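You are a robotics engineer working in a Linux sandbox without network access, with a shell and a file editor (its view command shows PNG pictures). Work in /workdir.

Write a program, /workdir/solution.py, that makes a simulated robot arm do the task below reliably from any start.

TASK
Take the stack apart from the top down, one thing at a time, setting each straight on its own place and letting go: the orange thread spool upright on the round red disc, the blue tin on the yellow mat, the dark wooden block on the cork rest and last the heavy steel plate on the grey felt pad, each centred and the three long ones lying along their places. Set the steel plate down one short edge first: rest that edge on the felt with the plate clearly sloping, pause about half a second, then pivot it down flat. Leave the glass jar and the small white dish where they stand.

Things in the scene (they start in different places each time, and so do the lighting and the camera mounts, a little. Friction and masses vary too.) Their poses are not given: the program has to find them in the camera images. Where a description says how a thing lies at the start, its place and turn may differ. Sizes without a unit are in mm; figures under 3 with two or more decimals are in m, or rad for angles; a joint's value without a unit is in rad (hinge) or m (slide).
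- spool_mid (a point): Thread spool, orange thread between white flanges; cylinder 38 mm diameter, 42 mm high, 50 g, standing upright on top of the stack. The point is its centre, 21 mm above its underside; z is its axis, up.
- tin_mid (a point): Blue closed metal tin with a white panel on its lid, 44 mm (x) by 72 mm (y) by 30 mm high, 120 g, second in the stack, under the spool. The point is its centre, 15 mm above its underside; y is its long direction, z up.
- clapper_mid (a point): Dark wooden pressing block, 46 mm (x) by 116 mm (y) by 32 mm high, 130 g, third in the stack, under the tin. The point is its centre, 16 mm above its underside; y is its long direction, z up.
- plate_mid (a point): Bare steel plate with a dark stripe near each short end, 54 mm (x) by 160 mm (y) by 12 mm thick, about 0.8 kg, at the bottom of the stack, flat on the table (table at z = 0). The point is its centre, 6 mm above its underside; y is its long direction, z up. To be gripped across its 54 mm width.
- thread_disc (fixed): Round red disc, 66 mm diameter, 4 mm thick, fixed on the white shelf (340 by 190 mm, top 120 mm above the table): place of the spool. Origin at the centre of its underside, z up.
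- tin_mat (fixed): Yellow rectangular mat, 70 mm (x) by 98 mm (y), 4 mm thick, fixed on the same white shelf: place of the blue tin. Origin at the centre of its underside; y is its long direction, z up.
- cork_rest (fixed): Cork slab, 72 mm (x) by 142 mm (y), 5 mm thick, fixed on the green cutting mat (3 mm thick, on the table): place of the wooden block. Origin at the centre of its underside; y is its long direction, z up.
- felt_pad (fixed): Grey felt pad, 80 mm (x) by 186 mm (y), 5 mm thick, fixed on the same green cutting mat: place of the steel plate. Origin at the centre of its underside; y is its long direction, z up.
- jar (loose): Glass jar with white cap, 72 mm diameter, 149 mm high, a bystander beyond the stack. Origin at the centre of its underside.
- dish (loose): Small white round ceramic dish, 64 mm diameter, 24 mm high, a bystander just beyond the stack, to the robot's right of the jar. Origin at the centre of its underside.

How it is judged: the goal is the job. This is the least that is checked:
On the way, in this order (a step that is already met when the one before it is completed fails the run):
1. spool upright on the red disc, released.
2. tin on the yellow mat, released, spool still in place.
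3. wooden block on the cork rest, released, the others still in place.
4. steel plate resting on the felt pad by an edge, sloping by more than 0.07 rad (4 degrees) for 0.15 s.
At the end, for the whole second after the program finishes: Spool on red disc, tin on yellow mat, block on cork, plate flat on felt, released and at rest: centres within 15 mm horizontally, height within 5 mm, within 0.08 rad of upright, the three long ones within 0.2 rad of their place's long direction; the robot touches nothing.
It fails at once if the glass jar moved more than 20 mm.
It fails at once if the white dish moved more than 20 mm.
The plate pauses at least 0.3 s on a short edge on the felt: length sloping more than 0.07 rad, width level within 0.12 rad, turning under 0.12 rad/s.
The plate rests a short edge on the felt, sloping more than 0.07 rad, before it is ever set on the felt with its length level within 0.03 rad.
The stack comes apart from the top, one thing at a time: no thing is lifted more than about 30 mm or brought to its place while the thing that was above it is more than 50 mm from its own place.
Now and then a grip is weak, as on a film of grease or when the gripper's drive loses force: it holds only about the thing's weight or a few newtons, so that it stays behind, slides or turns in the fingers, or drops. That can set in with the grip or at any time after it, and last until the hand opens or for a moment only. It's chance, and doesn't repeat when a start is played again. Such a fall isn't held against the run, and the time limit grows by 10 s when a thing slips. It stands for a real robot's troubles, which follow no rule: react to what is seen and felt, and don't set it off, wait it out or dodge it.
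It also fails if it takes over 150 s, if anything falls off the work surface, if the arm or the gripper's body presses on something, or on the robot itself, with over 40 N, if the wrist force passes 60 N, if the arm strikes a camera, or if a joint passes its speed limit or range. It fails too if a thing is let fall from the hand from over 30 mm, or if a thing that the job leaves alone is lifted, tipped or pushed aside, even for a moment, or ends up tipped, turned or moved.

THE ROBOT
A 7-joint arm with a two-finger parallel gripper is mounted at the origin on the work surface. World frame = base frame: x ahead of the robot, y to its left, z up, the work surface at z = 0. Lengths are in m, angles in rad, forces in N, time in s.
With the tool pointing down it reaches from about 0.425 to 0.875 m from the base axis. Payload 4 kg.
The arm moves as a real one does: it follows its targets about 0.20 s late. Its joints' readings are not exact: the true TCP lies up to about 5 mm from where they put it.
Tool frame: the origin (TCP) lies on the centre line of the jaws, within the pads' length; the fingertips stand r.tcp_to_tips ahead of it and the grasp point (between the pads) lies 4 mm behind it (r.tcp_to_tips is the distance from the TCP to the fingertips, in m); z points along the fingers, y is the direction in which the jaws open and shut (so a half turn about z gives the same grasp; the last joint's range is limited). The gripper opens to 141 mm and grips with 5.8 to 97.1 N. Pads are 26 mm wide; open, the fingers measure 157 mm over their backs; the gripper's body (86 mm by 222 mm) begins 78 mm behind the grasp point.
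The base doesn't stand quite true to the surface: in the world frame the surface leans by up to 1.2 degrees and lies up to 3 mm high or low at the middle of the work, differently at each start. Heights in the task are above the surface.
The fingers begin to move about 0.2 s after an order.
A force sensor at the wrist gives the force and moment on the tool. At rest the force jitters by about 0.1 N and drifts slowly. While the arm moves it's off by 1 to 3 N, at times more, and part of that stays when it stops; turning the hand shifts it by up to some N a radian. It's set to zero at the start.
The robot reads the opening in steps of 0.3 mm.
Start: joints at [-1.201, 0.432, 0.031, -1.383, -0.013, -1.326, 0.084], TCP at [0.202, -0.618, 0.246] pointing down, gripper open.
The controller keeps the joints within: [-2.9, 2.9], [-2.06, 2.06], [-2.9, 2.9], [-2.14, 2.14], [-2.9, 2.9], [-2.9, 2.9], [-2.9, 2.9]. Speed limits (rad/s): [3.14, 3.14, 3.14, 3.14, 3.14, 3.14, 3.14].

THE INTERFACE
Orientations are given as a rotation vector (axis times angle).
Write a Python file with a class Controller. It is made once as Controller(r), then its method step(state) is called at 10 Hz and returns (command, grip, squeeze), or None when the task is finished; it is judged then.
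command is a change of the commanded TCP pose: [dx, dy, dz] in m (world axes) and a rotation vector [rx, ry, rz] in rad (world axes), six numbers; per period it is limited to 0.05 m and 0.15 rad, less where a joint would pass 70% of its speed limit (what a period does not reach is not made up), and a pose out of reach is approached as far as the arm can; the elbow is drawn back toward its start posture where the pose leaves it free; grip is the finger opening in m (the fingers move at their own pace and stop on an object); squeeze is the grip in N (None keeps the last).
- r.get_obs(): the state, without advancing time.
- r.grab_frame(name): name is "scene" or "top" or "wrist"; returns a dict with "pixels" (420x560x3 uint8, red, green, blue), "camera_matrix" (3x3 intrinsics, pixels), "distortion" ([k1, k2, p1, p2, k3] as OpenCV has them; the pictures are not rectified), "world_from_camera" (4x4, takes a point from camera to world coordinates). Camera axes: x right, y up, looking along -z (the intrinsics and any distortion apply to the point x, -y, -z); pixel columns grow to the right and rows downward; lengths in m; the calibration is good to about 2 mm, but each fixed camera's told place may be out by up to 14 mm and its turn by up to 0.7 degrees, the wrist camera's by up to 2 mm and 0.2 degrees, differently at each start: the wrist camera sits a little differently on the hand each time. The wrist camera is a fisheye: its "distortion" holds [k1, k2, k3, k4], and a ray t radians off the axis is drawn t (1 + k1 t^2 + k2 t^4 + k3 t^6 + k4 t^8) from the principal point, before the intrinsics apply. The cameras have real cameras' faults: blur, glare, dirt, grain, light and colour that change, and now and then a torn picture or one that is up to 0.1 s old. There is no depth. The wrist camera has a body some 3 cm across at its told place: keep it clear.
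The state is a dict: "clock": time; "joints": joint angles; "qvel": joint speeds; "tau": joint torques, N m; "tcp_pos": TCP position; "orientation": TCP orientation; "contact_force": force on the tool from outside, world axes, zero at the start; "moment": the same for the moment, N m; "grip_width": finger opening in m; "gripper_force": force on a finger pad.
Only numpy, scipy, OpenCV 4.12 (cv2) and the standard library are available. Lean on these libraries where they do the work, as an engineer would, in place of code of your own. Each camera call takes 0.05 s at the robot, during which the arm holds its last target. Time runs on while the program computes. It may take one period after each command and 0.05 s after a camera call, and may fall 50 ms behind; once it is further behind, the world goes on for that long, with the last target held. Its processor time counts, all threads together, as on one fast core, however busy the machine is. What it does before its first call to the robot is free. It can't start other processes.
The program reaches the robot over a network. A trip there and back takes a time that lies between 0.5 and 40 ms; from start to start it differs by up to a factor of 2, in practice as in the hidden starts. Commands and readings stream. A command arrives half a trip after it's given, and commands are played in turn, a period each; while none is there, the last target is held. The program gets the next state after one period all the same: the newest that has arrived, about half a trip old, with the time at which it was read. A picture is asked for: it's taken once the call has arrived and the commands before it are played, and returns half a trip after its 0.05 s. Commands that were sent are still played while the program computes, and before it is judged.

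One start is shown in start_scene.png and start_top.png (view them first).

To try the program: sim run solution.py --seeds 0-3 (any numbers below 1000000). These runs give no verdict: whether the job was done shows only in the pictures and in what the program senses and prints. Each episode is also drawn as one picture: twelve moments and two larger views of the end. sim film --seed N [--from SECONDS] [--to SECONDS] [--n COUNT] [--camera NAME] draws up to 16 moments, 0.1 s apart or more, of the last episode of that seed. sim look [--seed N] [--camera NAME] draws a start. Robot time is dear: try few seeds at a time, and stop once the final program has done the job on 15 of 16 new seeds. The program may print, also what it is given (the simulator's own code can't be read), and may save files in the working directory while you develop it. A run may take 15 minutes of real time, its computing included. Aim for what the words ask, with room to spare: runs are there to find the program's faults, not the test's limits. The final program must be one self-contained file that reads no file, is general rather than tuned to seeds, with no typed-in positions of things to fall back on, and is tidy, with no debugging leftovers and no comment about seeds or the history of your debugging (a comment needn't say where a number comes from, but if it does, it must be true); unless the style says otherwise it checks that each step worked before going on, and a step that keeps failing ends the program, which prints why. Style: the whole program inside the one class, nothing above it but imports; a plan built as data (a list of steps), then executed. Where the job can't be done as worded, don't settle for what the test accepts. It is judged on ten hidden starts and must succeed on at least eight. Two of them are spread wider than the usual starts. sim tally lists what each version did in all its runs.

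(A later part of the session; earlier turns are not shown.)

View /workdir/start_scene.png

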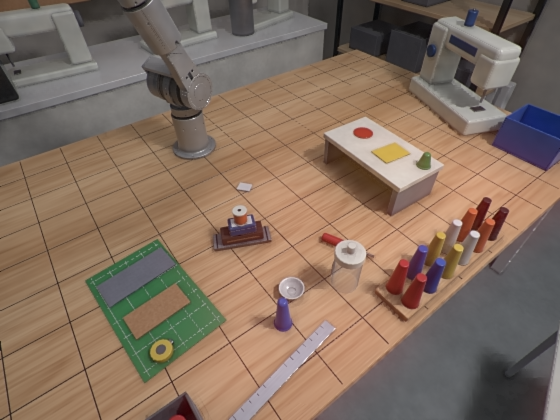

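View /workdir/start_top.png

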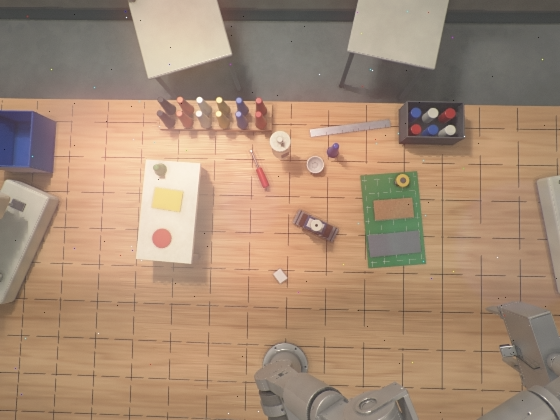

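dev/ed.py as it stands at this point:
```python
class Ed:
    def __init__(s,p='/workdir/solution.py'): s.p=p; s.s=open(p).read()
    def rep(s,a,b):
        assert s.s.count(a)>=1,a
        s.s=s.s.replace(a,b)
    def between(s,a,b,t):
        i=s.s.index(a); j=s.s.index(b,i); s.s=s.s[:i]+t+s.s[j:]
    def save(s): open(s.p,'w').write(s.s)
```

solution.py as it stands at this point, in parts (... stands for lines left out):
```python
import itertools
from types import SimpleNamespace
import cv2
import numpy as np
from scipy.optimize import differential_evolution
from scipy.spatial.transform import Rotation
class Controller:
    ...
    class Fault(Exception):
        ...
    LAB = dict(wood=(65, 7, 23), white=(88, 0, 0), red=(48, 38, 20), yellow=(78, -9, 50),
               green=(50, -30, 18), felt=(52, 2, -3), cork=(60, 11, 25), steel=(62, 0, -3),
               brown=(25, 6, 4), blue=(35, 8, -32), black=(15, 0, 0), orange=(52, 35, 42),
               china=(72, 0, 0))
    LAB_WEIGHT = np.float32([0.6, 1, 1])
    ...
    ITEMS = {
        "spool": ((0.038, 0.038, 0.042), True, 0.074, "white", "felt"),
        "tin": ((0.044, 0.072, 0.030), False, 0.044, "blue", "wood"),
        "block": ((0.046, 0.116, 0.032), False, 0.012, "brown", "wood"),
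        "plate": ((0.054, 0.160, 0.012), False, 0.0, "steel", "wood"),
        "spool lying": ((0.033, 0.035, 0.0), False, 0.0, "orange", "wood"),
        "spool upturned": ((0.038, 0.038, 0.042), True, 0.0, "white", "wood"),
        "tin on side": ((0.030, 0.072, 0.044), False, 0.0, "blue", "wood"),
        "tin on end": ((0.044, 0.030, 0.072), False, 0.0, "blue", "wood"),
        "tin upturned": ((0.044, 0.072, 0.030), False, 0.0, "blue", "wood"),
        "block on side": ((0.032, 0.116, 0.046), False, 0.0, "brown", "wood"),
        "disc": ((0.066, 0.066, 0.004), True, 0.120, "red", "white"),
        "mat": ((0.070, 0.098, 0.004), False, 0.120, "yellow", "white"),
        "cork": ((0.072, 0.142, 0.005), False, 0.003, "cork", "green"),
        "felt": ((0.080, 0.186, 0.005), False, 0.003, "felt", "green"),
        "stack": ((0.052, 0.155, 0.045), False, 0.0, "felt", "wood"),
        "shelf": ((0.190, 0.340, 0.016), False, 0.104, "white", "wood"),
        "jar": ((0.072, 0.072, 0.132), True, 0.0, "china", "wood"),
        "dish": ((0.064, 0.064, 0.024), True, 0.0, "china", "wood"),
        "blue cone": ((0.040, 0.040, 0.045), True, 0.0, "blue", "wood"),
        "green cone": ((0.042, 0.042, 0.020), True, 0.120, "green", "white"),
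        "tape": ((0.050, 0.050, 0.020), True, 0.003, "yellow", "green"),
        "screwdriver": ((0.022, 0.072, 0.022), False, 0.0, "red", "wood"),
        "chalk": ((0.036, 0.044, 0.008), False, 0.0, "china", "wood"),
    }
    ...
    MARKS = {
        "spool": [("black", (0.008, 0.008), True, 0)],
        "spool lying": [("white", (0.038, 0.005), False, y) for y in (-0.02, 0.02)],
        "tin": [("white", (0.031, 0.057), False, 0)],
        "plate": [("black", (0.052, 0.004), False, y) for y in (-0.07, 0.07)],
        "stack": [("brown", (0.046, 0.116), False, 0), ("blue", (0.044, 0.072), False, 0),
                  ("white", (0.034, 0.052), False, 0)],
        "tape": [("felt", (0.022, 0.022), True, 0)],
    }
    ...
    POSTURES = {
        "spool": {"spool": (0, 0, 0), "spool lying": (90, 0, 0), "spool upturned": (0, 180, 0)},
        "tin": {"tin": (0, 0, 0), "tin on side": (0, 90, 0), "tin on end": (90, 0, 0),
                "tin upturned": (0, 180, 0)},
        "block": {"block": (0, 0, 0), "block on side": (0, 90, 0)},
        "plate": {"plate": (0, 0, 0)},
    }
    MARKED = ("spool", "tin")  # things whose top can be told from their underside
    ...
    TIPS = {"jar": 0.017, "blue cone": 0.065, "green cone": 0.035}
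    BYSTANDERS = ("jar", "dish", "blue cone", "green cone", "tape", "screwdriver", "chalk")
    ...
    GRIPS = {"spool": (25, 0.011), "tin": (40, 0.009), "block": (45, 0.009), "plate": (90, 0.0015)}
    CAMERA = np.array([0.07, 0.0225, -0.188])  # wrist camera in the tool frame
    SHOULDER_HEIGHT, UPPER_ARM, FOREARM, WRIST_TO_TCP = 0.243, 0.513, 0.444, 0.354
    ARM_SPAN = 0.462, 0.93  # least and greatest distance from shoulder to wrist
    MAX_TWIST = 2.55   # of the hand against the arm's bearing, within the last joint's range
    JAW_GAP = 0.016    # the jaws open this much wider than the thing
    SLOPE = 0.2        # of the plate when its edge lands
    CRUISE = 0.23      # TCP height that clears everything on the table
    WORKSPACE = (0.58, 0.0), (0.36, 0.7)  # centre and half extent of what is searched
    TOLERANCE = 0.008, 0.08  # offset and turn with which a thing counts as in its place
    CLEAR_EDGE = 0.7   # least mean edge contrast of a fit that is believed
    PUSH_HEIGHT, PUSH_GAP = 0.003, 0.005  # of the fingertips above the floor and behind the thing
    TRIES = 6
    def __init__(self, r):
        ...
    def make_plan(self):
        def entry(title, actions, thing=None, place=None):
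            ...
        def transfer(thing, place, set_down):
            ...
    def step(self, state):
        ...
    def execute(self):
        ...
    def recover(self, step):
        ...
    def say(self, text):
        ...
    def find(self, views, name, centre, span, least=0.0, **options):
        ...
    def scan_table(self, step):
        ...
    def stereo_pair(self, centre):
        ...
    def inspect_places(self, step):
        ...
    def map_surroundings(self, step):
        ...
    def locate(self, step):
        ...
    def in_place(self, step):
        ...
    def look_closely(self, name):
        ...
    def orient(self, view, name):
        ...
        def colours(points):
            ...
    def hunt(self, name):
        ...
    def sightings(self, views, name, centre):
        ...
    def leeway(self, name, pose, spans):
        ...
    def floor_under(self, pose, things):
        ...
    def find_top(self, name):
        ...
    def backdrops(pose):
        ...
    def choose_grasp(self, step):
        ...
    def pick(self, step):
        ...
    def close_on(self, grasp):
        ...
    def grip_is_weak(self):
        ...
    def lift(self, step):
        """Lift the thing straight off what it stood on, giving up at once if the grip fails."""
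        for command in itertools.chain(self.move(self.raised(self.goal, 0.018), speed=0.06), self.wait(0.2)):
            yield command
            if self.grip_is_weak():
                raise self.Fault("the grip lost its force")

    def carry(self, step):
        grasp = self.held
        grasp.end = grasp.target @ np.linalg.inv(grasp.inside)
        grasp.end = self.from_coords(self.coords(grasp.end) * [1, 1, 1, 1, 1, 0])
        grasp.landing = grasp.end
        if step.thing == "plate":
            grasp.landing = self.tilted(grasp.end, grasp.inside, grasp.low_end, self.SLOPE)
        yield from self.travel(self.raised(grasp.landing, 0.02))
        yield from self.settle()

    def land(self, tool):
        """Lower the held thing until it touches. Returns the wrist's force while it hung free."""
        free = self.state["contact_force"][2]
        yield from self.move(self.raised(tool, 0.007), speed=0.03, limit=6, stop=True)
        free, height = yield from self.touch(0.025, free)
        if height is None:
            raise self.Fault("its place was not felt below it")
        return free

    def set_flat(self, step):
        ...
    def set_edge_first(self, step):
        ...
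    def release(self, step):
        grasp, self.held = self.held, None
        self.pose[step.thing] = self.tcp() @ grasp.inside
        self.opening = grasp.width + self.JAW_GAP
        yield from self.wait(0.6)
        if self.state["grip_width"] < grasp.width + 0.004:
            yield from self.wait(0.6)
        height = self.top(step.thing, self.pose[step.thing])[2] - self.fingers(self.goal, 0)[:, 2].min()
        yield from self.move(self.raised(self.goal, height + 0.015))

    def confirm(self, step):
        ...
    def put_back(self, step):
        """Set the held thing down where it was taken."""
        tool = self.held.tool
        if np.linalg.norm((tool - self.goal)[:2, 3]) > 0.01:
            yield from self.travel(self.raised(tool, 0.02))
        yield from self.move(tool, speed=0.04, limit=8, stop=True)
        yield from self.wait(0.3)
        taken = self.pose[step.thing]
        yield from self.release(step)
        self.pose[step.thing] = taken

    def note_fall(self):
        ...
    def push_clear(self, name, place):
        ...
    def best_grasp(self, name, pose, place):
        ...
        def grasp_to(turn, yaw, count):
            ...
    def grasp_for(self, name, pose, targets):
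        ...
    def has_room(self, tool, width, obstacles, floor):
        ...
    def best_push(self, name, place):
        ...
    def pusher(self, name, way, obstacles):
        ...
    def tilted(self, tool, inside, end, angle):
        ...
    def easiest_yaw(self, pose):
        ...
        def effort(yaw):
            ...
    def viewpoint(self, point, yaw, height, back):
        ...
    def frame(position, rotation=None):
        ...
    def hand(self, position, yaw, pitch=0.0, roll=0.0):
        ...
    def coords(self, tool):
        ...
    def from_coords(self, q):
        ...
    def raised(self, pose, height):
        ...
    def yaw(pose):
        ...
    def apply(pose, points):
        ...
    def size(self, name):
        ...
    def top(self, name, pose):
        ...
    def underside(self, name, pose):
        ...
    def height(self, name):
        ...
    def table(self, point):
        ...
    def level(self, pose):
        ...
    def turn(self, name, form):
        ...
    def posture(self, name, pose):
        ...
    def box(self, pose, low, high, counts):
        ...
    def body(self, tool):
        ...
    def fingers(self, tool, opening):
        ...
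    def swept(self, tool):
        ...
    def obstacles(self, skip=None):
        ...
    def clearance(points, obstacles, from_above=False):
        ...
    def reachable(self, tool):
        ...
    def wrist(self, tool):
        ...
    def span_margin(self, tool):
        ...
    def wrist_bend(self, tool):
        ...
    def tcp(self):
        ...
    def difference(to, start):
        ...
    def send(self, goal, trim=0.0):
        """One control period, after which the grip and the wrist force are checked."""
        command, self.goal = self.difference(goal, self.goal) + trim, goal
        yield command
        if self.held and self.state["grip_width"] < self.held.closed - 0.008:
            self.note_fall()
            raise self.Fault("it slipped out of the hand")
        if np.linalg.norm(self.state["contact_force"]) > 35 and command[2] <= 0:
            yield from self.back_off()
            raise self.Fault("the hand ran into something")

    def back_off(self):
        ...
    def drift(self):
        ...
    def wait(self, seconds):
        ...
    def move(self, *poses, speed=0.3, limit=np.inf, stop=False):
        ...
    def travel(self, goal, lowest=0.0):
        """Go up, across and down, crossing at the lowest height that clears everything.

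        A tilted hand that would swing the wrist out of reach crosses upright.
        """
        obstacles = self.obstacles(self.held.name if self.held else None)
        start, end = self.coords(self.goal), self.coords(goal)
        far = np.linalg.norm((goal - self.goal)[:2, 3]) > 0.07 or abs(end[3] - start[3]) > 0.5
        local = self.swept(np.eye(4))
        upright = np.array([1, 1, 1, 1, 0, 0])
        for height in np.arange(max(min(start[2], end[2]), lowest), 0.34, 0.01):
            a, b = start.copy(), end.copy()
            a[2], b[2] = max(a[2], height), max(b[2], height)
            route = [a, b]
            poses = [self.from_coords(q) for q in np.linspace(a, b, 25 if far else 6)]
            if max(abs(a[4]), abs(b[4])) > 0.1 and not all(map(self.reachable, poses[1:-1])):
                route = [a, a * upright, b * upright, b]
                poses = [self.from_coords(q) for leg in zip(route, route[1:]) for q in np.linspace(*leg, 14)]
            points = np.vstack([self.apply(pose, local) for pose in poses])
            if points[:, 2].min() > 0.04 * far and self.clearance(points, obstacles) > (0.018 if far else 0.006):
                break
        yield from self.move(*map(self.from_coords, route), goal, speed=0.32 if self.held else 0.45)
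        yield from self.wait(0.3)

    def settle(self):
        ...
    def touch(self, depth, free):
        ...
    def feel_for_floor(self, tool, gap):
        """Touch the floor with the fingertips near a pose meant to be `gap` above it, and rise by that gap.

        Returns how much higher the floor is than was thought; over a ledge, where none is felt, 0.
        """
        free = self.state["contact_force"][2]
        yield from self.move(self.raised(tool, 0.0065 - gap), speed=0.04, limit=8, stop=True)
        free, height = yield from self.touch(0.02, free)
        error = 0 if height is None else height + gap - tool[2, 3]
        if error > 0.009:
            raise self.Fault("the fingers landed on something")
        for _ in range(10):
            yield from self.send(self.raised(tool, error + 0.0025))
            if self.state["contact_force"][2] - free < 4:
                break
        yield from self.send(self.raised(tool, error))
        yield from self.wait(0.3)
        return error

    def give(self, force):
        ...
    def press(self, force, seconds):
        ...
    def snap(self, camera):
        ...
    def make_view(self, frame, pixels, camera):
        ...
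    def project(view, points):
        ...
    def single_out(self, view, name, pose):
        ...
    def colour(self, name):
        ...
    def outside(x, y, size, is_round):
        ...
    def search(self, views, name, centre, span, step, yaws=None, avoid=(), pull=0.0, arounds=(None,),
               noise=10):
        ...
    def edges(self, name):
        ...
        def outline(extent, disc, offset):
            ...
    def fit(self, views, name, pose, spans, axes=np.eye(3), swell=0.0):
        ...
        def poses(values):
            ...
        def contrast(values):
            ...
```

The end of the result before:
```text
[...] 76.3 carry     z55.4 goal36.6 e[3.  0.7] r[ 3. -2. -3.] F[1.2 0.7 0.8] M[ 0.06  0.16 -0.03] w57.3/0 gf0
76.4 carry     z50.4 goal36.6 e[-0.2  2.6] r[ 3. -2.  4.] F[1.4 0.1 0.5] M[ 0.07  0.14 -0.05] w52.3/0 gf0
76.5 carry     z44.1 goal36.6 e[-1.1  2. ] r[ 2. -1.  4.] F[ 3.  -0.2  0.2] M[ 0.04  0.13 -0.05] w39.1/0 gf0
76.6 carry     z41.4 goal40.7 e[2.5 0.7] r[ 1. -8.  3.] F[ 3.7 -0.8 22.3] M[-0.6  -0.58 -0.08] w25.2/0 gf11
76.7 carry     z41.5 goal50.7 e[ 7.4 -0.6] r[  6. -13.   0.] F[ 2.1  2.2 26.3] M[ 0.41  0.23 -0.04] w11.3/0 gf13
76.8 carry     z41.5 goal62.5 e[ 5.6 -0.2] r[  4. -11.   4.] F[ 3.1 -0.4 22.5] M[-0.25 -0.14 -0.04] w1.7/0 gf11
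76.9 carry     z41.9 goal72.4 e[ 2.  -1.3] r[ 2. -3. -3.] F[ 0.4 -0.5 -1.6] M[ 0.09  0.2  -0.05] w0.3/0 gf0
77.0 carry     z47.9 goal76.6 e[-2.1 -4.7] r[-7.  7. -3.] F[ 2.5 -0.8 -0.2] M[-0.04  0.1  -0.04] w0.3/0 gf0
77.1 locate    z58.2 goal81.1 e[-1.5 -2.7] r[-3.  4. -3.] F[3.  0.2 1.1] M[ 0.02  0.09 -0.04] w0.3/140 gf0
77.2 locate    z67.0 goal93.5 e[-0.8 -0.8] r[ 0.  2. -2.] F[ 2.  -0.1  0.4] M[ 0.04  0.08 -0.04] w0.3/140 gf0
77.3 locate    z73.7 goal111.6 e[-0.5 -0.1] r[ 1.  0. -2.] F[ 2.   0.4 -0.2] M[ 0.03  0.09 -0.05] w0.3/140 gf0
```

```bash
cd /workdir; python3 - <<'E'
import sys; sys.path.insert(0,'dev')
from ed import Ed
e=Ed()
e.rep("self.raised(grasp.landing, 0.02))","self.raised(grasp.landing, self.HOVER))")
e.rep("self.travel(self.raised(tool, 0.02))","self.travel(self.raised(tool, self.HOVER))")
e.rep("    CRUISE =","    HOVER = 0.034      # under a carried thing, so that it cannot jam below the fingers if it slips\n    CRUISE =")
e.rep('''            if points[:, 2].min() > 0.04 * far and self.clearance(points, obstacles) > (0.018 if far else 0.006):
''','''            margin = 0.018 if far else 0.006
            slip = [0, 0, self.HOVER - margin if self.held and far else 0]
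            if points[:, 2].min() > 0.04 * far and self.clearance(points - slip, obstacles) > margin:
''')
e.rep('''                raise self.Fault("the grip lost its force")
''','''                raise self.Fault("the grip lost its force")
        self.held.hanging = self.state["contact_force"][2]
''')
e.rep('''        free = self.state["contact_force"][2]
        yield from self.move(self.raised(tool, 0.007), speed=0.03, limit=6, stop=True)
''','''        free = self.state["contact_force"][2]
        if free > self.held.hanging + 8:  # it hangs low and touches already
            return self.held.hanging
        yield from self.move(self.raised(tool, 0.007), speed=0.035, limit=6, stop=True)
''')
e.rep('''        self.pose[step.thing] = self.tcp() @ grasp.inside
        self.opening''','''        pose = self.pose[step.thing] = self.tcp() @ grasp.inside
        pose[2, 3] = min(pose[2, 3], grasp.target[2, 3] + 0.006)  # it may have slid down in the fingers
        self.opening''')
e.rep('''        taken = self.pose[step.thing]
        yield from self.release(step)
        self.pose[step.thing] = taken
''','''        self.held.target = self.pose[step.thing]
        yield from self.release(step)
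        self.pose[step.thing] = step.grasp.target
''')
e.rep("> 35 and command","> 32 and command")
e.save()
E
cat solution.py
```

```text
import itertools
from types import SimpleNamespace

import cv2
import numpy as np
from scipy.optimize import differential_evolution
from scipy.spatial.transform import Rotation


class Controller:
    """Takes the stack apart and sets each thing on its place.

    Poses are 4x4 matrices in the frame of the arm's own readings; an item's pose is that of
    its centre. Actions are generators that yield one command per control period.
    """

    class Fault(Exception):
        """An action did not work."""

    # Typical CIE Lab colours. Pictures are only compared with them by contrast.
    LAB = dict(wood=(65, 7, 23), white=(88, 0, 0), red=(48, 38, 20), yellow=(78, -9, 50),
               green=(50, -30, 18), felt=(52, 2, -3), cork=(60, 11, 25), steel=(62, 0, -3),
               brown=(25, 6, 4), blue=(35, 8, -32), black=(15, 0, 0), orange=(52, 35, 42),
               china=(72, 0, 0))
    LAB_WEIGHT = np.float32([0.6, 1, 1])

    # name: (size, round, height of its underside above the table, colour, colour around it)
    ITEMS = {
        "spool": ((0.038, 0.038, 0.042), True, 0.074, "white", "felt"),
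        "tin": ((0.044, 0.072, 0.030), False, 0.044, "blue", "wood"),
        "block": ((0.046, 0.116, 0.032), False, 0.012, "brown", "wood"),
        "plate": ((0.054, 0.160, 0.012), False, 0.0, "steel", "wood"),
        "spool lying": ((0.033, 0.035, 0.0), False, 0.0, "orange", "wood"),
        "spool upturned": ((0.038, 0.038, 0.042), True, 0.0, "white", "wood"),
        "tin on side": ((0.030, 0.072, 0.044), False, 0.0, "blue", "wood"),
        "tin on end": ((0.044, 0.030, 0.072), False, 0.0, "blue", "wood"),
        "tin upturned": ((0.044, 0.072, 0.030), False, 0.0, "blue", "wood"),
        "block on side": ((0.032, 0.116, 0.046), False, 0.0, "brown", "wood"),
        "disc": ((0.066, 0.066, 0.004), True, 0.120, "red", "white"),
        "mat": ((0.070, 0.098, 0.004), False, 0.120, "yellow", "white"),
        "cork": ((0.072, 0.142, 0.005), False, 0.003, "cork", "green"),
        "felt": ((0.080, 0.186, 0.005), False, 0.003, "felt", "green"),
        "stack": ((0.052, 0.155, 0.045), False, 0.0, "felt", "wood"),
        "shelf": ((0.190, 0.340, 0.016), False, 0.104, "white", "wood"),
        "jar": ((0.072, 0.072, 0.132), True, 0.0, "china", "wood"),
        "dish": ((0.064, 0.064, 0.024), True, 0.0, "china", "wood"),
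        "blue cone": ((0.040, 0.040, 0.045), True, 0.0, "blue", "wood"),
        "green cone": ((0.042, 0.042, 0.020), True, 0.120, "green", "white"),
        "tape": ((0.050, 0.050, 0.020), True, 0.003, "yellow", "green"),
        "screwdriver": ((0.022, 0.072, 0.022), False, 0.0, "red", "wood"),
        "chalk": ((0.036, 0.044, 0.008), False, 0.0, "china", "wood"),
    }
    # What is seen on an item's top face: (colour, size, round, offset along its length).
    MARKS = {
        "spool": [("black", (0.008, 0.008), True, 0)],
        "spool lying": [("white", (0.038, 0.005), False, y) for y in (-0.02, 0.02)],
        "tin": [("white", (0.031, 0.057), False, 0)],
        "plate": [("black", (0.052, 0.004), False, y) for y in (-0.07, 0.07)],
        "stack": [("brown", (0.046, 0.116), False, 0), ("blue", (0.044, 0.072), False, 0),
                  ("white", (0.034, 0.052), False, 0)],
        "tape": [("felt", (0.022, 0.022), True, 0)],
    }
    # The ways a thing can come to rest: the item it then looks like, and its turn in degrees.
    POSTURES = {
        "spool": {"spool": (0, 0, 0), "spool lying": (90, 0, 0), "spool upturned": (0, 180, 0)},
        "tin": {"tin": (0, 0, 0), "tin on side": (0, 90, 0), "tin on end": (90, 0, 0),
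                "tin upturned": (0, 180, 0)},
        "block": {"block": (0, 0, 0), "block on side": (0, 90, 0)},
        "plate": {"plate": (0, 0, 0)},
    }
    MARKED = ("spool", "tin")  # things whose top can be told from their underside
    # Items that taper rise this far above the height at which they are recognised.
    TIPS = {"jar": 0.017, "blue cone": 0.065, "green cone": 0.035}
    BYSTANDERS = ("jar", "dish", "blue cone", "green cone", "tape", "screwdriver", "chalk")
    # thing: (squeeze in N, height of the fingertips above its underside)
    GRIPS = {"spool": (25, 0.011), "tin": (40, 0.009), "block": (45, 0.009), "plate": (90, 0.0015)}

    CAMERA = np.array([0.07, 0.0225, -0.188])  # wrist camera in the tool frame
    SHOULDER_HEIGHT, UPPER_ARM, FOREARM, WRIST_TO_TCP = 0.243, 0.513, 0.444, 0.354
    ARM_SPAN = 0.462, 0.93  # least and greatest distance from shoulder to wrist
    MAX_TWIST = 2.55   # of the hand against the arm's bearing, within the last joint's range
    JAW_GAP = 0.016    # the jaws open this much wider than the thing
    SLOPE = 0.2        # of the plate when its edge lands
    HOVER = 0.034      # under a carried thing, so that it cannot jam below the fingers if it slips
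    CRUISE = 0.23      # TCP height that clears everything on the table
    WORKSPACE = (0.58, 0.0), (0.36, 0.7)  # centre and half extent of what is searched
    TOLERANCE = 0.008, 0.08  # offset and turn with which a thing counts as in its place
    CLEAR_EDGE = 0.7   # least mean edge contrast of a fit that is believed
    PUSH_HEIGHT, PUSH_GAP = 0.003, 0.005  # of the fingertips above the floor and behind the thing
    TRIES = 6

    def __init__(self, r):
        self.r = r
        self.state = None
        self.goal = None      # TCP pose being commanded
        self.opening, self.squeeze = 0.14, 20
        self.pose = {}        # last known pose of each item
        self.belief = {}      # how well each thing's pose is known: "rough", "exact" or "lost"
        self.fallen = set()   # things that may have turned over
        self.home = None      # the start pose, where the arm hides nothing from the fixed cameras
        self.overview = None  # a fixed camera's picture of the start
        self.plane = None     # table height as a function of (x, y, 1)
        self.held = None      # the grasp in use while a thing is in the hand
        self.plan = self.make_plan()
        self.program = self.execute()

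    # ------------------------------------------------------------------ plan

    def make_plan(self):
        def entry(title, actions, thing=None, place=None):
            return SimpleNamespace(title=title, actions=actions, thing=thing, place=place,
                                   done=False, failures=0, owes_edge=self.set_edge_first in actions)

        def transfer(thing, place, set_down):
            return entry(f"{thing} onto {place}",
                         [self.locate, self.choose_grasp, self.pick, self.lift, self.carry,
                          set_down, self.release, self.confirm], thing, place)

        return [
            entry("survey", [self.scan_table, self.inspect_places, self.map_surroundings]),
            transfer("spool", "disc", self.set_flat),
            transfer("tin", "mat", self.set_flat),
            transfer("block", "cork", self.set_flat),
            transfer("plate", "felt", self.set_edge_first),
        ]

    def step(self, state):
        self.state = state
        if self.goal is None:
            self.goal = self.home = self.tcp()
        command = next(self.program, None)
        return None if command is None else (command, self.opening, self.squeeze)

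    def execute(self):
        """Always work on the first step that is not done; a fault restarts it."""
        while step := next((step for step in self.plan if not step.done), None):
            try:
                for action in step.actions:
                    if not step.done:
                        yield from action(step)
                step.done = True
                self.say(f"{step.title}: done")
            except self.Fault as fault:
                step.failures += 1
                self.say(f"{step.title}: {fault}")
                yield from self.recover(step)
                if step.failures == self.TRIES:
                    self.say(f"giving up: '{step.title}' failed {self.TRIES} times, last because {fault}")
                    return

    def recover(self, step):
        """Empty the hand and lift it clear. What a falling thing may have hit is checked again."""
        try:
            if self.held:
                yield from self.put_back(step)
            else:
                yield from self.move(self.raised(self.goal, 0.04))
        except self.Fault as fault:
            self.say(f"while recovering: {fault}")
        if self.belief.get(step.thing) == "lost":
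            for earlier in self.plan[1:self.plan.index(step)]:
                if np.linalg.norm((self.pose[earlier.place] - self.pose[step.thing])[:2, 3]) < 0.13:
                    earlier.done = False

    def say(self, text):
        print(f"[{self.state['clock']:5.1f} s] {text}")

    # ---------------------------------------------------------------- survey

    def find(self, views, name, centre, span, least=0.0, **options):
        """Search for an item at the height at which it stands, and note its pose."""
        z = self.ITEMS[name][2] + self.size(name)[2]
        score, pose = self.search(views, name, (*centre[:2], z), span, 0.005, **options)
        if score < least:
            raise self.Fault(f"the {name} cannot be seen")
        self.pose[name] = pose
        return pose[:3, 3]

    def scan_table(self, step):
        """Find the places and the stack roughly with a fixed camera; the other one is the reserve."""
        yield from self.move(self.home)
        self.overview = self.snap(("top", "scene")[step.failures % 2])
        views = [self.overview]
        disc = self.find(views, "disc", *self.WORKSPACE, 0.55)
        mat = self.find(views, "mat", disc, 0.2, 0.5)
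        along = np.arctan2(*(mat - disc)[1::-1]) + np.pi / 2
        shelf = self.find(views, "shelf", (disc + mat) / 2, 0.07, yaws=along + np.linspace(-0.4, 0.4, 17))
        felt = self.find(views, "felt", *self.WORKSPACE, 0.5)
        self.find(views, "cork", felt, 0.18, 0.5, avoid=["felt"])
        self.find(views, "stack", *self.WORKSPACE, 0.4, avoid=["shelf", "felt", "cork"])
        self.find(views, "green cone", shelf, 0.17)
        self.find(views, "tape", felt, 0.25)

    def stereo_pair(self, centre):
        """Two wrist pictures from above a point, taken a hand's width apart."""
        yaw = np.arctan2(centre[1], centre[0]) / 2
        sideways = np.array([-np.sin(yaw), np.cos(yaw), 0]) * (1 if centre[1] > self.goal[1, 3] else -1)
        self.opening = 0.14
        views = []
        for offset in (-0.06, 0.06):
            yield from self.travel(self.viewpoint(centre + offset * sideways, yaw, self.CRUISE, 0.07),
                                   self.CRUISE)
            yield from self.wait(0.2)
            views.append(self.snap("wrist"))
        return views

    def inspect_places(self, step):
        """Measure the places and the stack with the wrist camera, and align the fixed one."""
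        rough = dict(self.pose)
        groups = sorted([("disc", "mat"), ("cork", "felt")], key=lambda group: rough[group[0]][1, 3])
        for group in groups + [("stack",)]:
            views = yield from self.stereo_pair(np.mean([rough[name][:3, 3] for name in group], axis=0))
            for name in group:
                score, pose = self.search(views, name, self.top(name, rough[name]), 0.04, 0.002,
                                          yaws=self.yaw(rough[name]) + np.linspace(-0.3, 0.3, 9))
                if score < 0.4:
                    raise self.Fault(f"the {name} cannot be seen from close by")
                if name != "stack":
                    pose = self.fit(views, name, pose, (0.006, 0.006, 0.018, 0, 0, 0.07), swell=0.8)[1]
                self.pose[name] = pose
            if "disc" in group:
                shift = np.mean([(self.pose[name] - rough[name])[:3, 3] for name in group], axis=0)
                self.pose["shelf"] = self.fit(views, "shelf", self.frame(shift) @ rough["shelf"],
                                              (0.012, 0.012, 0, 0, 0, 0.07))[1]
        step.views = views
        before, after = (np.array([poses[name][:2, 3] for name in sum(groups, ())])
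                         for poses in (rough, self.pose))
        flat = cv2.estimateAffinePartial2D(before, after)[0]
        correction = self.frame((*flat[:, 2], 0), Rotation.from_euler("z", self.yaw(flat)))
        for pose in (self.overview.pose, self.pose["green cone"], self.pose["tape"]):
            pose[:3, 3] *= np.hypot(*flat[:, 0])
            pose[:] = correction @ pose

    def map_surroundings(self, step):
        """Find the table's plane and what stands around the stack; parallax tells tall from low."""
        yield from self.wait(0.1)
        stack = self.pose["stack"]
        taken = ["shelf", "felt", "cork", "stack"]
        for name, pull, noise in (("jar", 0, 10), ("dish", 0, 10), ("blue cone", 0.25, 600),
                                  ("screwdriver", 0.3, 100), ("chalk", 0.6, 10)):
            self.find([self.overview, step.views[-1]], name, stack[:3, 3], 0.45 if pull < 0.3 else 0.32,
                      avoid=taken, pull=pull, noise=noise)
            taken.append(name)
        spool = self.search(step.views, "spool", (*stack[:2, 3], self.height("spool") + 0.021), 0.035, 0.002)[1]
        quality, spool = self.fit(step.views, "spool", spool, (0.005, 0.005, 0.012, 0, 0, 0), swell=0.8)
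        if quality < self.CLEAR_EDGE:
            raise self.Fault("the spool cannot be seen on the stack")
        for name in self.GRIPS:
            self.pose[name] = (spool if name == "spool" else stack).copy()
            self.pose[name][2, 3] = spool[2, 3] + self.height(name) - self.height("spool")
            self.belief[name] = "rough"
        names = ("disc", "mat", "cork", "felt", "spool")
        rows = [(*self.pose[name][:2, 3], 1) for name in names] + [(0.2, 0, 0), (0, 0.2, 0)]
        levels = [self.pose[name][2, 3] - self.height(name) for name in names] + [0, 0]
        self.plane = np.linalg.lstsq(rows, levels)[0]
        for name in self.BYSTANDERS:
            self.pose[name][2, 3] = self.table(self.pose[name][:3, 3]) + self.height(name)

    # -------------------------------------------------------- finding a thing

    def locate(self, step):
        """Measure the thing's pose, searching for it if need be. It may be in place already."""
        name = step.thing
        if self.belief[name] == "lost" or not (yield from self.look_closely(name)):
            self.belief[name] = "lost"
            yield from self.hunt(name)
        step.done = self.in_place(step) and not step.owes_edge

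    def in_place(self, step):
        offset = np.linalg.inv(self.pose[step.place]) @ self.pose[step.thing]
        turn = 0 if self.ITEMS[step.thing][1] else abs(np.sin(self.yaw(offset)))
        return (np.hypot(*offset[:2, 3]) < self.TOLERANCE[0] and turn < self.TOLERANCE[1]
                and offset[2, 2] > 0.9)

    def look_closely(self, name):
        """Refine a thing's pose from just above it. Returns whether it was there."""
< truncated lines 277-922 >
... = [0, 0, self.HOVER - margin if self.held and far else 0]
            if points[:, 2].min() > 0.04 * far and self.clearance(points - slip, obstacles) > margin:
                break
        yield from self.move(*map(self.from_coords, route), goal, speed=0.32 if self.held else 0.45)
        yield from self.wait(0.3)

    def settle(self):
        """Trim the command until the measured pose agrees with the goal."""
        yield from self.wait(0.2)
        for count in range(30):
            error = self.difference(self.goal, self.tcp())
            slack = 1 if count < 10 else 4
            if np.linalg.norm(error[:3]) < 0.001 * slack and np.linalg.norm(error[3:]) < 0.006 * slack:
                return
            yield from self.send(self.goal, 0.25 * np.clip(error, -0.01, 0.01))
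        yield from self.back_off()
        raise self.Fault("the arm does not reach its goal")

    def touch(self, depth, free):
        """Lower the hand until the wrist feels more than the force `free` it felt before.

        Returns that force as last seen, and the TCP's height at contact, or None without one.
        """
        yield from self.wait(0.2)
        forces = [free] * 2
        for _ in range(round(depth / 0.001)):
            forces.append(self.state["contact_force"][2])
            free = np.median(forces)
            if forces[-1] - free > 3:
                height = self.tcp()[2, 3]
                yield from self.send(self.raised(self.goal, max(height - self.goal[2, 3], 0)))
                return free, height
            yield from self.send(self.raised(self.goal, -0.001), self.drift())
        return free, None

    def feel_for_floor(self, tool, gap):
        """Touch the floor with the fingertips near a pose meant to be `gap` above it, and rise by that gap.

        Returns how much higher the floor is than was thought; over a ledge, where none is felt, 0.
        """
        free = self.state["contact_force"][2]
        yield from self.move(self.raised(tool, 0.0065 - gap), speed=0.04, limit=8, stop=True)
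        free, height = yield from self.touch(0.02, free)
        error = 0 if height is None else height + gap - tool[2, 3]
        if error > 0.009:
            raise self.Fault("the fingers landed on something")
        for _ in range(10):
            yield from self.send(self.raised(tool, error + 0.0025))
            if self.state["contact_force"][2] - free < 4:
                break
        yield from self.send(self.raised(tool, error))
        yield from self.wait(0.3)
        return error

    def give(self, force):
        """The rise for one period that brings the upward force at the wrist toward a value."""
        return np.clip((self.state["contact_force"][2] - force) * 6e-5, -0.0005, 0.001)

    def press(self, force, seconds):
        for _ in range(round(seconds * 10)):
            yield from self.send(self.raised(self.goal, self.give(force)))

    # ---------------------------------------------------------------- vision

    def snap(self, camera):
        """The median of three pictures as weighted Lab, with what the hand hides masked out."""
        frames = [self.r.grab_frame(camera) for _ in range(3)]
        a, b, c = (frame["pixels"] for frame in frames)
        pixels = np.maximum(np.minimum(a, b), np.minimum(np.maximum(a, b), c))
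        return self.make_view(frames[1], pixels, camera)

    def make_view(self, frame, pixels, camera):
        lab = cv2.cvtColor(pixels.astype(np.float32) / 255, cv2.COLOR_RGB2Lab) * self.LAB_WEIGHT
        view = SimpleNamespace(lab=lab, matrix=frame["camera_matrix"], lens=frame["distortion"],
                               pose=frame["world_from_camera"], open=np.ones(lab.shape[:2], np.float32))
        if camera == "wrist":
            tool = self.tcp()
            rim = self.project(view, self.box(tool, (0.026, -0.111, -0.082), (0.026, 0.111, -0.082), (1, 9, 1)))
            view.open[int(rim[:, 1].min()):] = 0
            for finger in np.split(self.fingers(tool, self.state["grip_width"]), 2):
                hull = cv2.convexHull(self.project(view, finger).round().astype(np.int32))
                cv2.fillConvexPoly(view.open, hull, 0)
            view.open = cv2.erode(view.open, np.ones((5, 5)))
        return view

    @staticmethod
    def project(view, points):
        """Pixel positions of world points (OpenCV's lens models, for arrays of any shape)."""
        x, y, z = np.moveaxis(((points - view.pose[:3, 3]) @ view.pose[:3, :3] * [1, -1, -1]).astype(np.float32), -1, 0)
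        k = view.lens.astype(np.float32)
        if len(k) == 4:
            radius = np.sqrt(x * x + y * y) + 1e-9
            t = np.arctan2(radius, z)
            t2 = t * t
            scale = t * (1 + t2 * (k[0] + t2 * (k[1] + t2 * (k[2] + t2 * k[3])))) / radius
            u, v = x * scale, y * scale
        else:
            x, y = x / z, y / z
            r2 = np.minimum(x * x + y * y, 1.5)
            scale = 1 + r2 * (k[0] + r2 * (k[1] + r2 * k[4]))
            u = x * scale + 2 * k[2] * x * y + k[3] * (r2 + 2 * x * x)
            v = y * scale + k[2] * (r2 + 2 * y * y) + 2 * k[3] * x * y
        m = view.matrix.astype(np.float32)
        return np.stack([m[0, 0] * u + m[0, 2], m[1, 1] * v + m[1, 2]], -1)

    def single_out(self, view, name, pose):
        """A picture that shows only how unlike a plain thing's own colour each pixel is."""
        lab = view.lab / self.LAB_WEIGHT
        light = lab[..., :1] + 16
        features = np.dstack([45 * np.log(light), cv2.GaussianBlur(50 * lab[..., 1:] / light, (0, 0), 0.6)])
        half = self.size(name) / 2
        face = self.box(pose, half * [-0.5, -0.6, 1], half * [0.5, 0.6, 1], (5, 15, 1))
        features -= np.median(cv2.remap(features, self.project(view, face[None]), None, cv2.INTER_LINEAR)[0], 0)
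        features[..., 0] = np.maximum(features[..., 0], 0.3 * features[..., 0])  # shade counts for little
        unlike = np.tanh(np.linalg.norm(features, axis=2, keepdims=True) / 18)
        paint, around = (self.colour(colour) for colour in self.ITEMS[name][3:])
        return SimpleNamespace(**{**vars(view), "lab": paint + unlike * (around - paint)})

    def colour(self, name):
        return np.float32(self.LAB[name]) * self.LAB_WEIGHT

    @staticmethod
    def outside(x, y, size, is_round):
        """Distance outside a circle or rectangle about the origin."""
        if is_round:
            return np.hypot(x, y) - size[0] / 2
        return np.maximum(abs(x) - size[0] / 2, abs(y) - size[1] / 2)

    def search(self, views, name, centre, span, step, yaws=None, avoid=(), pull=0.0, arounds=(None,),
               noise=10):
        """Correlate a drawing of an item's top face with pictures laid flat at that height.

        Returns the best score and its pose. `pull` is the score given up per metre from the centre;
        `arounds` are the colours it may lie on, if not the usual one; a larger `noise` variance
        favours stronger contrast.
        """
        size, is_round, _, colour, usual = self.ITEMS[name]
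        layers = [(colour, size, is_round, 0)] + self.MARKS.get(name, [])
        if is_round:
            yaws = [0.0]
        elif yaws is None:
            yaws = np.arange(18) * np.pi / 18
        rim = 0.012
        if name == "spool":  # known by its hole, whatever it stands on
            rim, arounds = 0.002, [usual]
        reach = int((np.hypot(*size[:2]) / 2 + rim) / step) + 1
        counts = np.broadcast_to(np.divide(span, step), 2).astype(int) + reach
        x, y = np.meshgrid(*[c + np.arange(-n, n + 1) * step for c, n in zip(centre, counts)])
        points = np.dstack([x, y, np.full_like(x, centre[2])])
        inner = np.s_[reach:-reach, reach:-reach]
        spots = points[inner]
        penalty = pull * np.linalg.norm(spots - centre, axis=2)
        for other in avoid:
            local = (spots - self.pose[other][:3, 3]) @ self.pose[other][:3, :3]
            penalty += self.outside(local[..., 0], local[..., 1], *self.ITEMS[other][:2]) < 0.01
        flats = []
        for view in views:
            pixels = self.project(view, points)
            image = cv2.remap(view.lab, pixels, None, cv2.INTER_LINEAR, borderMode=cv2.BORDER_REPLICATE)
            image -= image.mean((0, 1))
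            flats.append((image, np.dstack([image, (image * image).sum(2)]),
                          cv2.remap(view.open, pixels[inner], None, cv2.INTER_NEAREST)))
        witnesses = np.maximum(sum(seen for _, _, seen in flats), 1)
        u, v = np.meshgrid(*[np.arange(-reach, reach + 1) * step] * 2)
        best = (-np.inf,)
        for yaw, around in itertools.product(yaws, arounds):
            across, along = u * np.cos(yaw) + v * np.sin(yaw), v * np.cos(yaw) - u * np.sin(yaw)
            drawing = np.tile(self.colour(around or usual), u.shape + (1,))
            for paint, extent, disc, offset in layers:
                cover = np.clip(0.5 - self.outside(across, along - offset, extent, disc) / step, 0, 1)
                drawing += cover[..., None] * (self.colour(paint) - drawing)
            gap = self.outside(across, along, size, is_round)
            weight = np.float32((gap < rim) & (gap > -0.03))
            weight /= weight.sum()
            drawing -= np.tensordot(weight, drawing, 2)
            energy = np.tensordot(weight, drawing ** 2, 2).sum()
            score = 0
            for image, moments, seen in flats:
                mean = cv2.filter2D(moments, -1, weight)[inner]
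                variance = mean[..., 3] - (mean[..., :3] ** 2).sum(2)
                product = cv2.matchTemplate(image, drawing * weight[..., None], cv2.TM_CCORR)
                score += seen * product / np.sqrt((abs(variance) + noise) * energy) / witnesses
            at = np.unravel_index((score - penalty).argmax(), score.shape)
            if score[at] - penalty[at] > best[0]:
                best = (score[at] - penalty[at], score[at], spots[at], yaw)
        _, score, spot, yaw = best
        return score, self.frame(spot - [0, 0, size[2] / 2], Rotation.from_euler("z", yaw))

    def edges(self, name):
        """Samples of an item's edges, grouped by the colour on their inner side.

        Each sample is a point, a direction along the edge, the normals of the two faces that meet
        there, and a point further inside. It shows as an outline when just one face is in view.
        """
        size, is_round, _, colour, _ = self.ITEMS[name]
        if colour == "brown":  # the dark block's outline shows this much inside its true size
            size = np.subtract(size, (0.003, 0.004, 0))
        up = np.array([0, 0, 1.0])

        def outline(extent, disc, offset):
            if disc:
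                angles = np.arange(20 if extent[0] > 0.02 else 8)
                angles = angles * 2 * np.pi / len(angles)
                normals = np.c_[np.cos(angles), np.sin(angles), 0 * angles]
                return [(normal * extent[0] / 2, normal) for normal in normals]
            samples = []
            for axis, side in itertools.product((0, 1), (1, -1)):
                normal, along = side * np.eye(3)[axis], np.eye(3)[1 - axis]
                count = int(np.clip(extent[1 - axis] / 0.007, 0, 12))
                samples += [(normal * extent[axis] / 2 + along * extent[1 - axis] * s + [0, offset, 0], normal)
                            for s in np.linspace(-0.42, 0.42, count)]
            return samples

        lid = up * size[2] / 2
        solid = any(name in forms for forms in self.POSTURES.values()) and size[2] > 0
        sides = (1, -1) if solid else (1,)
        own = [(point + side * lid, np.cross(normal, up), normal if solid else -up, side * up, 0 * up)
               for point, normal in outline(size, is_round, 0) for side in sides]
        groups = [(colour, own)]
        for paint, extent, disc, offset in self.MARKS.get(name, []):
            groups.append((paint, [(point + lid, np.cross(normal, up), up, -up, point + lid - 0.002 * normal)
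                                   for point, normal in outline(extent, disc, offset)]))
        return [(paint, np.array(samples).transpose(1, 0, 2)) for paint, samples in groups]

    def fit(self, views, name, pose, spans, axes=np.eye(3), swell=0.0):
        """Shift and turn a pose, within spans along given axes, until its edges lie on the pictures'.

        Returns the mean contrast along the edges and the pose. With `swell`, blur may make the
        outline that many pixels larger or smaller, so that height comes from parallax alone.
        """
        spans = np.r_[spans, swell]
        spans[5] *= not self.ITEMS[name][1]
        free = spans > 0
        groups = [(view, np.linalg.norm(view.lab - self.colour(paint), axis=2), paint == "steel", samples)
                  for paint, samples in self.edges(name) for view in views]

        def poses(values):
            change = np.zeros((values.shape[1], 7))
            change[:, free] = values.T * spans[free]
            return (Rotation.from_rotvec(change[:, 3:6] @ axes.T).as_matrix() @ pose[:3, :3],
                    pose[:3, 3] + change[:, :3] @ axes.T, np.float32(change[:, 6, None, None]))

        def contrast(values):
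            turn, centre, margin = poses(values)
            total, count = 0, 0
            for view, unlike, mirror, (point, along, first, second, inner) in groups:
                eye = np.einsum("ni,nij->nj", view.pose[:3, 3] - centre, turn)[:, None]
                shown = (((eye - point) * first).sum(2) > 0) != (((eye - point) * second).sum(2) > 0)
                local = np.stack([point, point + 0.001 * along, inner])[:, None]
                at, ahead, within = self.project(view, local @ turn.transpose(0, 2, 1) + centre[:, None])
                normal = (ahead - at)[..., ::-1] * np.float32([1, -1])
                normal *= np.sign(((at - within) * normal).sum(2, keepdims=True)) / (
                    np.linalg.norm(normal, axis=2, keepdims=True) + 1e-6)
                beyond, before = (cv2.remap(view.lab if mirror else unlike, at + (margin + side) * normal,
                                            None, cv2.INTER_LINEAR) for side in (0.9, -0.9))
                rise = np.linalg.norm(beyond - before, axis=2) if mirror else beyond - before
                shown = shown * cv2.remap(view.open, at, None, cv2.INTER_NEAREST)
                total += (shown * np.arcsinh(np.maximum(rise, -2) / 4)).sum(1)
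                count += shown.sum(1)
            return total / (count + 3)

        result = differential_evolution(
            lambda values: 0.02 * (values ** 2).sum(0) - contrast(values), [(-1, 1)] * free.sum(),
            popsize=70 if spans[0] > 0.02 else 12, maxiter=35, tol=0.002, polish=False, vectorized=True, updating="deferred",
            x0=np.zeros(free.sum()), rng=0)
        turn, centre, _ = poses(result.x[:, None])
        return contrast(result.x[:, None])[0], self.frame(centre[0], Rotation.from_matrix(turn[0]))
```

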